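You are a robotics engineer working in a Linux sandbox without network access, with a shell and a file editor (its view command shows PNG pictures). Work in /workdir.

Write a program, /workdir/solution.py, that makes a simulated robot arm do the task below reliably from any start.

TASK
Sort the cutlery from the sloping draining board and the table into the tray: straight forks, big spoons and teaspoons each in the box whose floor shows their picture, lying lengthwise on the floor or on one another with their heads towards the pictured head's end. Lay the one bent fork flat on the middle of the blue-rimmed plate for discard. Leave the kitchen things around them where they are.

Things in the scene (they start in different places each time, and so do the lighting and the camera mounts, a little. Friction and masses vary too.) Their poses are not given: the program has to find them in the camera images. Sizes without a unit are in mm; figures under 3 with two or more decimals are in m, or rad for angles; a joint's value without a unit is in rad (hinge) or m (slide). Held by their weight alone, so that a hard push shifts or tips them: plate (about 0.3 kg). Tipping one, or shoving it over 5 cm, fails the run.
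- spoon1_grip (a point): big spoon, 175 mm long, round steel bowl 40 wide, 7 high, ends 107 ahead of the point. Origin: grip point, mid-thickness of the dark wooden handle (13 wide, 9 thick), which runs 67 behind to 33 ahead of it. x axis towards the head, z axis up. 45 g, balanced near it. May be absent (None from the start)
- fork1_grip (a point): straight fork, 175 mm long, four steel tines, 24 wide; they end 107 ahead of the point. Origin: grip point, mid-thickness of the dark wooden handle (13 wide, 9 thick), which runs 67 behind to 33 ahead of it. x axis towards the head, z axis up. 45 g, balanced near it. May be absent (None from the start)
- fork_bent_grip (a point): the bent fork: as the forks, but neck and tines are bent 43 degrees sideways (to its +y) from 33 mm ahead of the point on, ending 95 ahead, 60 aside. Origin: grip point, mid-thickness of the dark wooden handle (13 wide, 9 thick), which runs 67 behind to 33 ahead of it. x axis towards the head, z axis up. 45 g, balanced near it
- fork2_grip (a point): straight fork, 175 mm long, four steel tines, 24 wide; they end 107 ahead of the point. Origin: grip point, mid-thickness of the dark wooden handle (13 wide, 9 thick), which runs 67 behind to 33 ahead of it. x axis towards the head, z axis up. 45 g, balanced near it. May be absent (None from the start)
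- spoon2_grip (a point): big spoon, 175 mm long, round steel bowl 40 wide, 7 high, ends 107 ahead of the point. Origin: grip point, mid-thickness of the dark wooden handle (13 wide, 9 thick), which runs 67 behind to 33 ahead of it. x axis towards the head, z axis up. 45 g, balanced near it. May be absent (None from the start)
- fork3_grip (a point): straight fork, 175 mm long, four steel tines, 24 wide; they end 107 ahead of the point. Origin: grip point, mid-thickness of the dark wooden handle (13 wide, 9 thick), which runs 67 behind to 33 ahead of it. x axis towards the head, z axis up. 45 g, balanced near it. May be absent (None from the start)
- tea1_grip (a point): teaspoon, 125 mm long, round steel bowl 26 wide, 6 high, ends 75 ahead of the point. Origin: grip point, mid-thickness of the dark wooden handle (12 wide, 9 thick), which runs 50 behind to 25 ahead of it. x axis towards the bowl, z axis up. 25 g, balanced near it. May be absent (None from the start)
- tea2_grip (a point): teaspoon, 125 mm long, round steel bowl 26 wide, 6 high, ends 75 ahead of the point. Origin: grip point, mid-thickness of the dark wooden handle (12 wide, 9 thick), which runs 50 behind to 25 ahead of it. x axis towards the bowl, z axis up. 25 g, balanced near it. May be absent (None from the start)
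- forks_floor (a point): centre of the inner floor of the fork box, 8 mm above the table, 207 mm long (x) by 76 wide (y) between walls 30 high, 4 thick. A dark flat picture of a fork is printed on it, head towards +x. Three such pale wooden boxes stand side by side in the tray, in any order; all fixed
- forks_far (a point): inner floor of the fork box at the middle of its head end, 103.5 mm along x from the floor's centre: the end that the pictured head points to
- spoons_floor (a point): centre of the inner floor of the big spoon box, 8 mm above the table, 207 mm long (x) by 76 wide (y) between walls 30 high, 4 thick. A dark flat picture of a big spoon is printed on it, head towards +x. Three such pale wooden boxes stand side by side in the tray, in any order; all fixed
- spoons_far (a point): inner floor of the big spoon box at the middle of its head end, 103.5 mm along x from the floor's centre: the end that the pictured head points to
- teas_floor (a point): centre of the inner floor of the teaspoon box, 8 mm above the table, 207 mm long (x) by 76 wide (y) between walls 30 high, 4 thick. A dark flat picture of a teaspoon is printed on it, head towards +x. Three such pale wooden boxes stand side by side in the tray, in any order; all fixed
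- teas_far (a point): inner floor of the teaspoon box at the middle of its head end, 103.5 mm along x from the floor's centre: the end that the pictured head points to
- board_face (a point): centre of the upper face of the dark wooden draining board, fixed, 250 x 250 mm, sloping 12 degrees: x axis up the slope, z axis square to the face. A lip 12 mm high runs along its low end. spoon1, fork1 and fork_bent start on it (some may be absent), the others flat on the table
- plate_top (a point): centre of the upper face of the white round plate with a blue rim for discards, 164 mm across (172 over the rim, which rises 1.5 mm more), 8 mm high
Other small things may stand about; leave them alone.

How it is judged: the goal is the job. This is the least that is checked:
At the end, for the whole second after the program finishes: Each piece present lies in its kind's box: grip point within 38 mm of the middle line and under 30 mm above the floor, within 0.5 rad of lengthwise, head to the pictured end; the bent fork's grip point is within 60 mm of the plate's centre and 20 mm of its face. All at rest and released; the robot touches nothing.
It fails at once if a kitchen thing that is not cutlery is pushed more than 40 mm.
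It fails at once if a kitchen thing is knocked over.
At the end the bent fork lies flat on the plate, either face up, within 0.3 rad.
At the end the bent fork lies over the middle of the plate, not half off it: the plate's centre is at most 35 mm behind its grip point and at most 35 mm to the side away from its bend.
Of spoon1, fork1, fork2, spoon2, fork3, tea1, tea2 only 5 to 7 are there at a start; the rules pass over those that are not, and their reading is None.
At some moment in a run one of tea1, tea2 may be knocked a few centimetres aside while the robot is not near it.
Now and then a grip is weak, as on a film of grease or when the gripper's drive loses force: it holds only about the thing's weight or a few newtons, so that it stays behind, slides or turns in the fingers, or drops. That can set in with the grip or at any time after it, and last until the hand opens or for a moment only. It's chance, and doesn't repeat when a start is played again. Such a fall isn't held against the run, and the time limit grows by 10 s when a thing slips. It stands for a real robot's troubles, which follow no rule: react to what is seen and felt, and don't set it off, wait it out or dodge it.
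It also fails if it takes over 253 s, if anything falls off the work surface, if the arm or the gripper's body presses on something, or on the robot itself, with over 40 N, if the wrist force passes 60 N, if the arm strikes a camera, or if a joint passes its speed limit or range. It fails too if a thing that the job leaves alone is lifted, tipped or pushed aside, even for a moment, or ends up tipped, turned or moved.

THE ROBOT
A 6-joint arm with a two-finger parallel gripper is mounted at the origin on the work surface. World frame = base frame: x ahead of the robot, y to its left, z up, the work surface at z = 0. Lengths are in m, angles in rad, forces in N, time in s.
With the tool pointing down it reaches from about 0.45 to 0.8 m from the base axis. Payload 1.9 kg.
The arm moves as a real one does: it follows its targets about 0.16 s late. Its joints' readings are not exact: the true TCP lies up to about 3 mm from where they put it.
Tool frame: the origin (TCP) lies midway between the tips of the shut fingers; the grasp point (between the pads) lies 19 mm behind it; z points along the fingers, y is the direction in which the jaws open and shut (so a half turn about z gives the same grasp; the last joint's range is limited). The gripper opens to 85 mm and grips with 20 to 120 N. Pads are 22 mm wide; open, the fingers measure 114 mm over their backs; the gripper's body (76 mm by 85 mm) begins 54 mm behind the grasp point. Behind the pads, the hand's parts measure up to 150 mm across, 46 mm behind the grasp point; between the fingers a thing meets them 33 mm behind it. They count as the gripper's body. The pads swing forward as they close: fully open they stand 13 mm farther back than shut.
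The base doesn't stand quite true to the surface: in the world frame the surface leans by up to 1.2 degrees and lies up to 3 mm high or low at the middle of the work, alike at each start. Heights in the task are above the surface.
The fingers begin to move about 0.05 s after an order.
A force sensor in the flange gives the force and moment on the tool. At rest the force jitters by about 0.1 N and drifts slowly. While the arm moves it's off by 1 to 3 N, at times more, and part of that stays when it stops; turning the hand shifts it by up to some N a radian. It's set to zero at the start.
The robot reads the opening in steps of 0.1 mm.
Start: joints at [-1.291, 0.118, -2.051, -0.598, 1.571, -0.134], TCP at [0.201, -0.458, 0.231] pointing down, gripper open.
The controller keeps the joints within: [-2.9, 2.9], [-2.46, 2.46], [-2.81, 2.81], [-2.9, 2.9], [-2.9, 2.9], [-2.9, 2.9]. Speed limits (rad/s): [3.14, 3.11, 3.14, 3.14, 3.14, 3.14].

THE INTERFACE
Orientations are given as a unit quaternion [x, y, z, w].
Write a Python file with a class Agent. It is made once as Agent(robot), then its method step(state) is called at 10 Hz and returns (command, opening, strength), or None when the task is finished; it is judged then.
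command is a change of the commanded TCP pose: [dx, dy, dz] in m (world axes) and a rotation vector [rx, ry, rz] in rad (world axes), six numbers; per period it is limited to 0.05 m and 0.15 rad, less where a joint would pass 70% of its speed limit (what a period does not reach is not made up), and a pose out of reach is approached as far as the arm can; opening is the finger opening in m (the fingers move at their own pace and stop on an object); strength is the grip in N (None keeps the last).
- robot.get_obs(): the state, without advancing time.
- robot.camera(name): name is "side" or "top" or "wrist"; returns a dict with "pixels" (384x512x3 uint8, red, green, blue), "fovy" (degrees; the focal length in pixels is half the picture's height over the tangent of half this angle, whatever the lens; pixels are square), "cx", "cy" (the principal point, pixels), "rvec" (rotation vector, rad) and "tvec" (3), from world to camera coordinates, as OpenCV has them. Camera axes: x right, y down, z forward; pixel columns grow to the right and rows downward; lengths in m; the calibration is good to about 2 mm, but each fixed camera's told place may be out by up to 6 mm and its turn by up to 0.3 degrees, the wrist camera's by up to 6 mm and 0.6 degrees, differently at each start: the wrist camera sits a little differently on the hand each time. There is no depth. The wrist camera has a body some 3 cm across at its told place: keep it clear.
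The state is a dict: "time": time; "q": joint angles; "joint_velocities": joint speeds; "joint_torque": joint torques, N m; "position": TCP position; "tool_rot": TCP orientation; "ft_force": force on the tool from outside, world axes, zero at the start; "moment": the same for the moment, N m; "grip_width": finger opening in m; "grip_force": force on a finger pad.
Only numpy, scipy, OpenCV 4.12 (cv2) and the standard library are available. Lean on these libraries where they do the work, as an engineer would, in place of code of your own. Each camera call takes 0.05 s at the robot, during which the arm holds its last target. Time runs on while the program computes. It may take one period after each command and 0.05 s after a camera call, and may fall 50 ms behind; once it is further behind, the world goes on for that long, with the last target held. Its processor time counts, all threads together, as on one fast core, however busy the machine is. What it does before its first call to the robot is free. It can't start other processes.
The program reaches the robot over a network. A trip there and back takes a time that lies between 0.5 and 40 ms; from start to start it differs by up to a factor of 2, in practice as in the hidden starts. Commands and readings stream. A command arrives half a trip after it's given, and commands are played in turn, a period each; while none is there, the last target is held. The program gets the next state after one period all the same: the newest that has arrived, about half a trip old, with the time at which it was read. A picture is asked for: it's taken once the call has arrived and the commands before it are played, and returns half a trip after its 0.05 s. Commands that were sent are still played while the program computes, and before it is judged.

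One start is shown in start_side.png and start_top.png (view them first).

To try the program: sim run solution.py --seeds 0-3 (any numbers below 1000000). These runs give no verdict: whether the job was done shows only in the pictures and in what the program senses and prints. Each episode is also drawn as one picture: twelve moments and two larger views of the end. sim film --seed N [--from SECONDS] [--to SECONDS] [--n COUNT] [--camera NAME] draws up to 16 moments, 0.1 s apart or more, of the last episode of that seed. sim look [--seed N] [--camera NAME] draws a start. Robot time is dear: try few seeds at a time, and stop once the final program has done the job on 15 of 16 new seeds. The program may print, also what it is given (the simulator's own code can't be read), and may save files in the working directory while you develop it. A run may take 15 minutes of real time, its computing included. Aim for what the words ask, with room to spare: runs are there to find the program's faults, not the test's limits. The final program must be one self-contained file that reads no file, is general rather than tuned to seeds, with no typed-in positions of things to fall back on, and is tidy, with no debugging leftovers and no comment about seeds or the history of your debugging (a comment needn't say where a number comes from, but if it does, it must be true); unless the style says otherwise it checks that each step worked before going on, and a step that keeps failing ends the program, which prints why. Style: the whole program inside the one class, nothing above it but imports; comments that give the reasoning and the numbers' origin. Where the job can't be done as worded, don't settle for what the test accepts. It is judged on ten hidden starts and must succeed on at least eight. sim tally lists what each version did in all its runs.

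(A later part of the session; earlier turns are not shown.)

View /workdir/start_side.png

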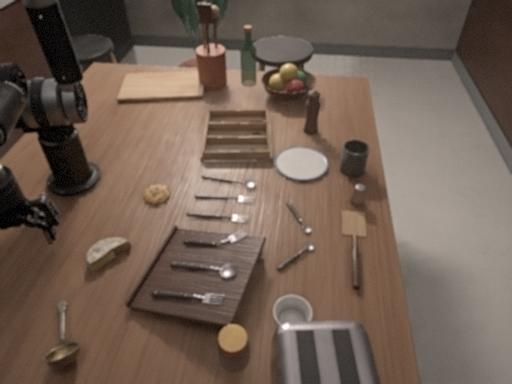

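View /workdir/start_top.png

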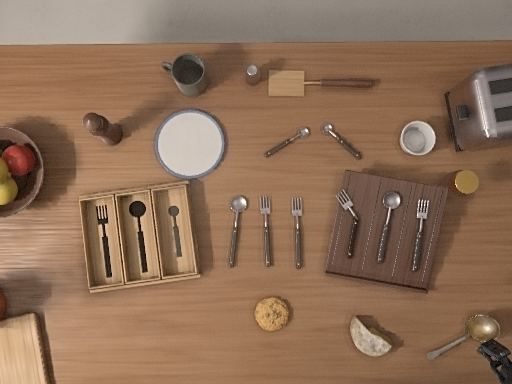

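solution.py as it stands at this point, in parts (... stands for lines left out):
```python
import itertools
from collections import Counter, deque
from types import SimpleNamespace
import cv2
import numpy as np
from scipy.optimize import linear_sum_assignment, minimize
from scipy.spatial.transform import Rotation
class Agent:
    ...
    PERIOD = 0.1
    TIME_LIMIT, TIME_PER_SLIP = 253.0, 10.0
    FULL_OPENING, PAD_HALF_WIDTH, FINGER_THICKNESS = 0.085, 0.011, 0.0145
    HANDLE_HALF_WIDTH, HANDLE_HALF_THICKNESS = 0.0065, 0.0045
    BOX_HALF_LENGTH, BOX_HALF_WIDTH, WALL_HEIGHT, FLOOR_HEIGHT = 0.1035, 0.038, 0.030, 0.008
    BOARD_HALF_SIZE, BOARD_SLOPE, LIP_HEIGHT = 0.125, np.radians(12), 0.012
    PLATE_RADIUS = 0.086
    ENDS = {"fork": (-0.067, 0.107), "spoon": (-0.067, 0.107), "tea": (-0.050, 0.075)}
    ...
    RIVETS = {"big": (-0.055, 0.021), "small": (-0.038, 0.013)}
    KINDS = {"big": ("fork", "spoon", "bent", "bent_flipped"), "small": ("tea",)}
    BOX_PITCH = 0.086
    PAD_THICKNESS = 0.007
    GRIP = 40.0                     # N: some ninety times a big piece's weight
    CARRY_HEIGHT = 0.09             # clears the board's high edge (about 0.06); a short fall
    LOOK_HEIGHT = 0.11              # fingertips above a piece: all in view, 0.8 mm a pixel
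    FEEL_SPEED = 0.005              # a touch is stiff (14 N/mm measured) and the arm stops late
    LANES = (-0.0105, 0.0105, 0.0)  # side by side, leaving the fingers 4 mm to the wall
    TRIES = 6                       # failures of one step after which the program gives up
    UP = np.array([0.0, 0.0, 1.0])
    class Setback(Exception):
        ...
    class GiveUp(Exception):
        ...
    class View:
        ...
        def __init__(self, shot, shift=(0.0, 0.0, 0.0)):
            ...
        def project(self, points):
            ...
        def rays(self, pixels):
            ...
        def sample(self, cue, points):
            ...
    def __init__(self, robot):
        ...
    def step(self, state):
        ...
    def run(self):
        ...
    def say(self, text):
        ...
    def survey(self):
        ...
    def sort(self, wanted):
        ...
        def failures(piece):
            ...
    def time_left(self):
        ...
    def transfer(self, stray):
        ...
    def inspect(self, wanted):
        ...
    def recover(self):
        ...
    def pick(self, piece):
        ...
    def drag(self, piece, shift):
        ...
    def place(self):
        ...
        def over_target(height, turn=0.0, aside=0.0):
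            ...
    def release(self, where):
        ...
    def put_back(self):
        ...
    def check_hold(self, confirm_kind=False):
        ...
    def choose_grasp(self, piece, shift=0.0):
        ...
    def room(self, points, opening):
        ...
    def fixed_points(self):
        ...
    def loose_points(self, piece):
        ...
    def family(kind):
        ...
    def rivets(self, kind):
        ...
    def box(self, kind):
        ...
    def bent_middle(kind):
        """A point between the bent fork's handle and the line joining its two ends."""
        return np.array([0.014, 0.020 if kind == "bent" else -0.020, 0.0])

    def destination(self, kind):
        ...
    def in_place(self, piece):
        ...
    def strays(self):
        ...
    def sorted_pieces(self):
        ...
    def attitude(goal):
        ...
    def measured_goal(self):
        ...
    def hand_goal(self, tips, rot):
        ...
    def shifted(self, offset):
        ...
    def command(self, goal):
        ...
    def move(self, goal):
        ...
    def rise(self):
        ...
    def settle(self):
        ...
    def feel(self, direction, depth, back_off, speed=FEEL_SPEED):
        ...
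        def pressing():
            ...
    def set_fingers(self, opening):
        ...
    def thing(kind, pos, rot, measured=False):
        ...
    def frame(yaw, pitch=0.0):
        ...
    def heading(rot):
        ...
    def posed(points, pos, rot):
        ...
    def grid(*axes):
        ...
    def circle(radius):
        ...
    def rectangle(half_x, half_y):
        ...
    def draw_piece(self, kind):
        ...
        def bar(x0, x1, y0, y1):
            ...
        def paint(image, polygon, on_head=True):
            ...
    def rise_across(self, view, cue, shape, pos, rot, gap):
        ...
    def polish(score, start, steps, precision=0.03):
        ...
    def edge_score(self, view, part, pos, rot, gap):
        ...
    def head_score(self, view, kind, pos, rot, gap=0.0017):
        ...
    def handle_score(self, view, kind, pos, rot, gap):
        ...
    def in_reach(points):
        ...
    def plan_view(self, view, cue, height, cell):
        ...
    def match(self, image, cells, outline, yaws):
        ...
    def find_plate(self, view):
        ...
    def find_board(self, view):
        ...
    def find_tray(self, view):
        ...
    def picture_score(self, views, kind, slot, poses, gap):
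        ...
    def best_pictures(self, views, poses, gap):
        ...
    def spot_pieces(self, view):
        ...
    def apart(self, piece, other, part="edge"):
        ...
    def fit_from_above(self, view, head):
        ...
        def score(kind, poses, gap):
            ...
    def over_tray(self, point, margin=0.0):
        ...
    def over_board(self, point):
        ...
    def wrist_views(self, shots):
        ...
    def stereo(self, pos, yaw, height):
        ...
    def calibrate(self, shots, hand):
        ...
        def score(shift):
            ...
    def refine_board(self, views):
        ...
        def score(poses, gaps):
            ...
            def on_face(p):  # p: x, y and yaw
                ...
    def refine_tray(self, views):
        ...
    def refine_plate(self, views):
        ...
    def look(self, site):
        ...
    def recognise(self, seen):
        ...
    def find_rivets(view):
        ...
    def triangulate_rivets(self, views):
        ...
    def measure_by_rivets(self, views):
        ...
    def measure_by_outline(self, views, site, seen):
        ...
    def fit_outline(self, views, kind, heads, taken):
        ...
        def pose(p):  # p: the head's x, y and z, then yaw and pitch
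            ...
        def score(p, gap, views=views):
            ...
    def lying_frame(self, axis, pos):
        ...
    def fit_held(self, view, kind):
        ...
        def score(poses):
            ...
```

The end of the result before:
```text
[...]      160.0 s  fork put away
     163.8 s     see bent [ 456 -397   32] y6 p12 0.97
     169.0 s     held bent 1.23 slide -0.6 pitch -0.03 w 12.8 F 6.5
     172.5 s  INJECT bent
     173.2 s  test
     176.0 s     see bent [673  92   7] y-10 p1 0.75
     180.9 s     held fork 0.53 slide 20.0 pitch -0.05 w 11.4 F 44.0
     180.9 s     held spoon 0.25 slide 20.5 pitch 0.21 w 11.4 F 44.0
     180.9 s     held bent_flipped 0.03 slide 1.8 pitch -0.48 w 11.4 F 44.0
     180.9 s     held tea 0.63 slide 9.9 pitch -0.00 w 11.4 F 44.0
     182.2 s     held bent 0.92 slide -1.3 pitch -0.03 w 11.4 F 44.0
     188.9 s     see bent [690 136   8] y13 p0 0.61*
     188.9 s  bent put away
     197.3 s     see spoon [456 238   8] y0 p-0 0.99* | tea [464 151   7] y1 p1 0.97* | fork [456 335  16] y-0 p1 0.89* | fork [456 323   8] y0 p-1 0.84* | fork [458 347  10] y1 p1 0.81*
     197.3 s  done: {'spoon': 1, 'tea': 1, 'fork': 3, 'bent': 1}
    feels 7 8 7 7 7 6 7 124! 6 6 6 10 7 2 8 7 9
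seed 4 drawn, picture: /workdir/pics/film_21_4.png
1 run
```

```bash
cd /workdir; sed -i 's/np.array(\[0.014, 0.020 if/np.array([0.011, 0.020 if/' solution.py
cat > cmp.py <<'E'
import sys,glob,os,subprocess,cv2,numpy as np
ims=[]
for s in sys.argv[1:]:
    f=max(glob.glob(f'pics/film_*_{s}.png'),key=os.path.getmtime); im=cv2.imread(f)
    st=cv2.imread(subprocess.run(['sim','look','--seed',s,'--camera','top'],capture_output=True,text=True).stdout.split()[-1])
    end=im[675:,600:]; d=cv2.absdiff(cv2.GaussianBlur(cv2.resize(st,(600,450),interpolation=cv2.INTER_CUBIC),(0,0),1),cv2.GaussianBlur(end,(0,0),1))
    r=np.hstack([im[675:,:600],end,np.clip(d.astype(int)*4,0,255).astype(np.uint8)]); cv2.putText(r,s,(5,440),0,.8,(0,255,0),2); ims.append(r)
cv2.imwrite('pics/c.png',np.vstack(ims))
E
sim run solution.py --seeds 100-103; python3 cmp.py 100 101 102 103
```

View /workdir/pics/c.png

```text
seed 100: ran (168.42 s, 2.89 s of it while the program computed)
  peaks (forces smoothed over 0.04 s; joint_speed as a share of its limit): {'wrist_N': 24.73, 'joint_speed': 0.52}
  printed:
      10.9 s  7 pieces; boxes from right to left: ('tea', 'fork', 'spoon')
      31.6 s  tea put away
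      54.0 s  tea put away
      73.9 s  spoon put away
      94.2 s  fork put away
     115.9 s  fork put away
     138.5 s  spoon put away
     158.5 s  bent put away
     167.0 s  done: {'fork': 2, 'spoon': 2, 'tea': 2, 'bent': 1}
seed 101: ran (184.31 s, 3.05 s of it while the program computed)
  peaks (forces smoothed over 0.04 s; joint_speed as a share of its limit): {'wrist_N': 25.55, 'joint_speed': 0.53}
  printed:
      11.0 s  8 pieces; boxes from right to left: ('spoon', 'tea', 'fork')
      30.9 s  tea put away
      53.7 s  tea put away
      72.7 s  spoon put away
      92.3 s  fork put away
     113.7 s  fork put away
     135.0 s  spoon put away
     153.8 s  bent put away
     174.1 s  fork put away
     182.9 s  done: {'tea': 2, 'spoon': 2, 'fork': 3, 'bent': 1}
seed 102: ran (137.66 s, 2.39 s of it while the program computed)
  peaks (forces smoothed over 0.04 s; joint_speed as a share of its limit): {'wrist_N': 25.63, 'joint_speed': 0.53}
  printed:
      10.0 s  6 pieces; boxes from right to left: ('fork', 'spoon', 'tea')
      31.0 s  tea put away
      49.6 s  fork put away
      68.6 s  spoon put away
      88.4 s  spoon put away
     109.6 s  the fork is not seen where it was put
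     127.9 s  bent put away
     136.3 s  done: {'spoon': 2, 'tea': 1, 'fork': 2, 'bent': 1}
seed 103: ran (138.15 s, 2.48 s of it while the program computed)
  peaks (forces smoothed over 0.04 s; joint_speed as a share of its limit): {'wrist_N': 19.73, 'joint_speed': 0.5}
  printed:
      10.3 s  6 pieces; boxes from right to left: ('tea', 'spoon', 'fork')
      30.1 s  tea put away
      51.3 s  tea put away
      70.0 s  spoon put away
      89.4 s  fork put away
     110.3 s  fork put away
     128.4 s  bent put away
     136.8 s  done: {'spoon': 1, 'fork': 2, 'tea': 2, 'bent': 1}
seed 100 drawn, picture: /workdir/pics/film_25_100.png
seed 101 drawn, picture: /workdir/pics/film_25_101.png
seed 102 drawn, picture: /workdir/pics/film_25_102.png
seed 103 drawn, picture: /workdir/pics/film_25_103.png
4 run
```

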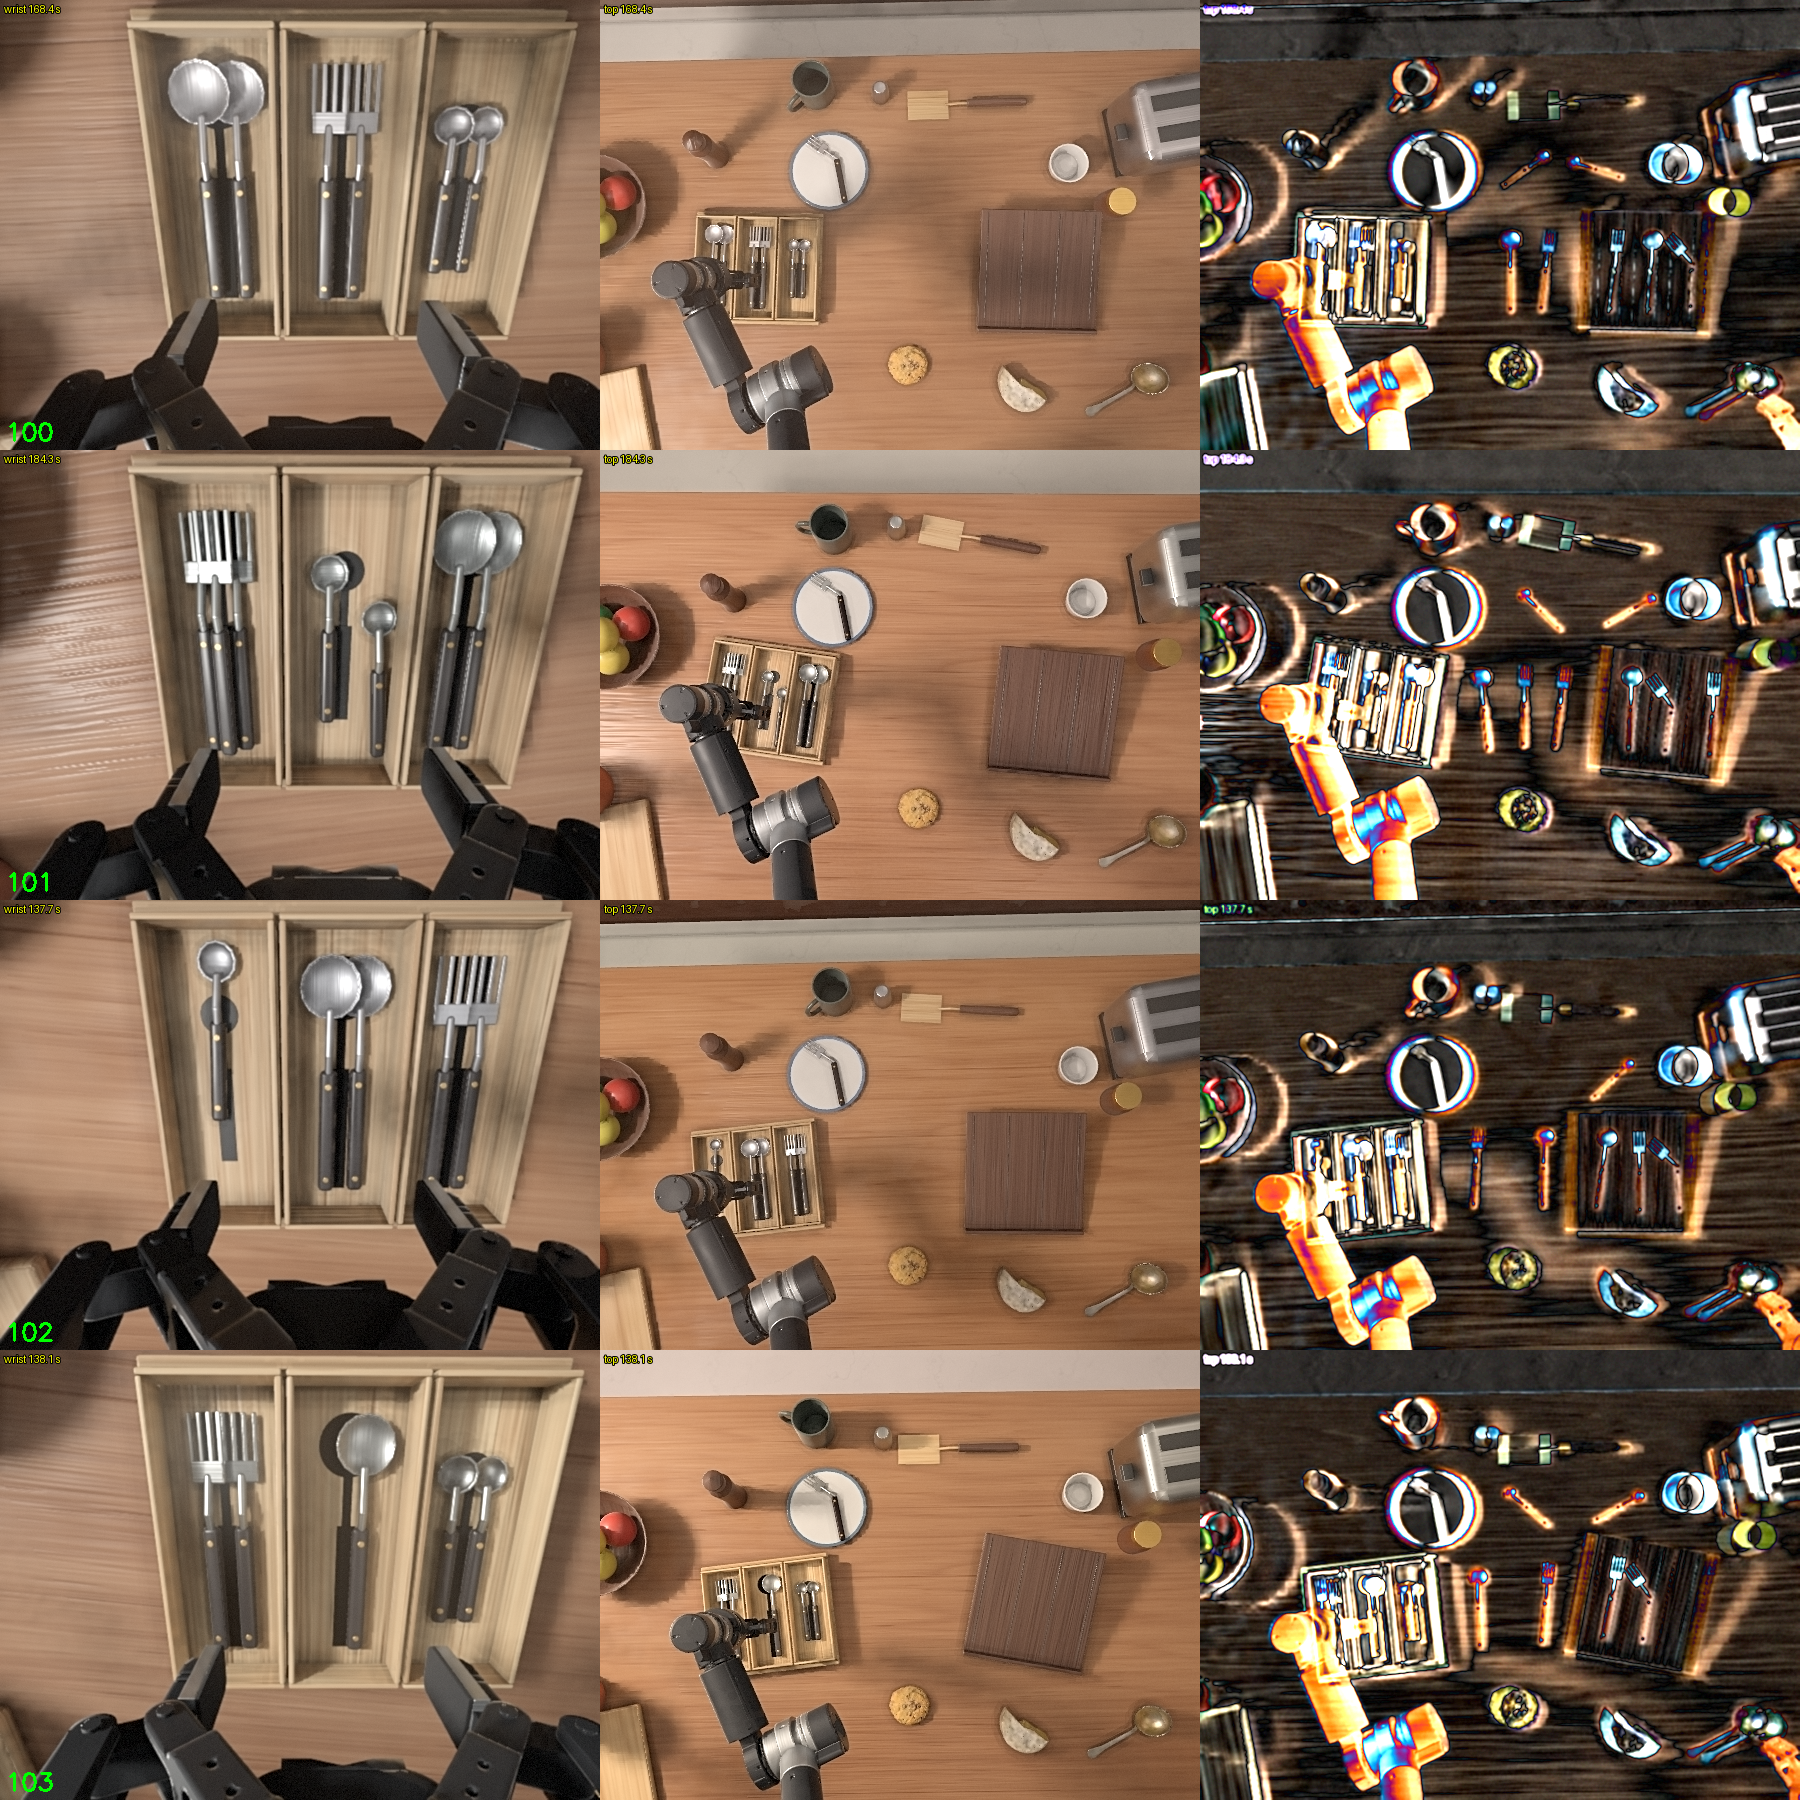

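```bash
cd /workdir; python3 - <<'E'
s=open('cmp.py').read()
s=s.replace("d=cv2.absdiff(cv2.GaussianBlur(cv2.resize(st,(600,450),interpolation=cv2.INTER_CUBIC),(0,0),1),cv2.GaussianBlur(end,(0,0),1))","""sf=cv2.SIFT_create(); (k1,d1),(k2,d2)=[sf.detectAndCompute(x,None) for x in (st,end)]
    m=[a for a,b in cv2.BFMatcher().knnMatch(d1,d2,k=2) if a.distance<.75*b.distance]
    H,_=cv2.findHomography(np.float32([k1[a.queryIdx].pt for a in m]),np.float32([k2[a.trainIdx].pt for a in m]),cv2.RANSAC,1.5)
    w=cv2.GaussianBlur(cv2.warpPerspective(st,H,(600,450)),(0,0),1).astype(np.float32); e=cv2.GaussianBlur(end,(0,0),1.1).astype(np.float32)
    d=np.abs(w*np.median(e/(w+1),axis=(0,1))-e)*.75""")
open('cmp.py','w').write(s)
E
python3 cmp.py 100 101 102 103; cp pics/c.png pics/c0.png; python3 -c "
import cv2,numpy as np
a=cv2.imread('pics/c0.png')[:,1200:]; cv2.imwrite('pics/c0.png',np.hstack([a[:900],a[900:]]))"
sim run solution.py --seeds 104-107; python3 cmp.py 104 105 106 107
```

View /workdir/pics/c0.png

View /workdir/pics/c.png

```text
seed 104: ran (159.45 s, 2.7 s of it while the program computed)
  peaks (forces smoothed over 0.04 s; joint_speed as a share of its limit): {'wrist_N': 26.54, 'joint_speed': 0.55}
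  printed:
      10.4 s  7 pieces; boxes from right to left: ('spoon', 'fork', 'tea')
      30.8 s  tea put away
      50.0 s  fork put away
      69.3 s  spoon put away
      89.7 s  fork put away
     108.1 s  bent put away
     128.1 s  fork put away
     150.0 s  spoon put away
     158.1 s  done: {'spoon': 2, 'fork': 3, 'tea': 1, 'bent': 1}
seed 105: ran (136.93 s, 2.71 s of it while the program computed)
  peaks (forces smoothed over 0.04 s; joint_speed as a share of its limit): {'wrist_N': 20.95, 'joint_speed': 0.54}
  printed:
      10.6 s  6 pieces; boxes from right to left: ('fork', 'tea', 'spoon')
      31.1 s  tea put away
      49.0 s  fork put away
      67.8 s  spoon put away
      88.1 s  spoon put away
     106.3 s  bent put away
     127.2 s  fork put away
     135.5 s  done: {'spoon': 2, 'fork': 2, 'tea': 1, 'bent': 1}
seed 106: ran (158.15 s, 2.52 s of it while the program computed)
  peaks (forces smoothed over 0.04 s; joint_speed as a share of its limit): {'wrist_N': 29.79, 'joint_speed': 0.52}
  printed:
      10.4 s  7 pieces; boxes from right to left: ('tea', 'spoon', 'fork')
      30.5 s  tea put away
      49.0 s  spoon put away
      68.2 s  fork put away
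      88.9 s  fork put away
     109.9 s  spoon put away
     128.0 s  bent put away
     148.2 s  fork put away
     156.8 s  done: {'fork': 3, 'spoon': 2, 'tea': 1, 'bent': 1}
seed 107: ran (137.92 s, 2.63 s of it while the program computed)
  peaks (forces smoothed over 0.04 s; joint_speed as a share of its limit): {'wrist_N': 24.63, 'joint_speed': 0.55}
  printed:
      10.6 s  6 pieces; boxes from right to left: ('spoon', 'tea', 'fork')
      31.1 s  tea put away
      50.5 s  fork put away
      70.6 s  fork put away
      90.3 s  spoon put away
     110.1 s  spoon put away
     128.2 s  bent put away
     136.5 s  done: {'tea': 1, 'fork': 2, 'spoon': 2, 'bent': 1}
seed 104 drawn, picture: /workdir/pics/film_29_104.png
seed 105 drawn, picture: /workdir/pics/film_29_105.png
seed 106 drawn, picture: /workdir/pics/film_29_106.png
seed 107 drawn, picture: /workdir/pics/film_29_107.png
4 run
```

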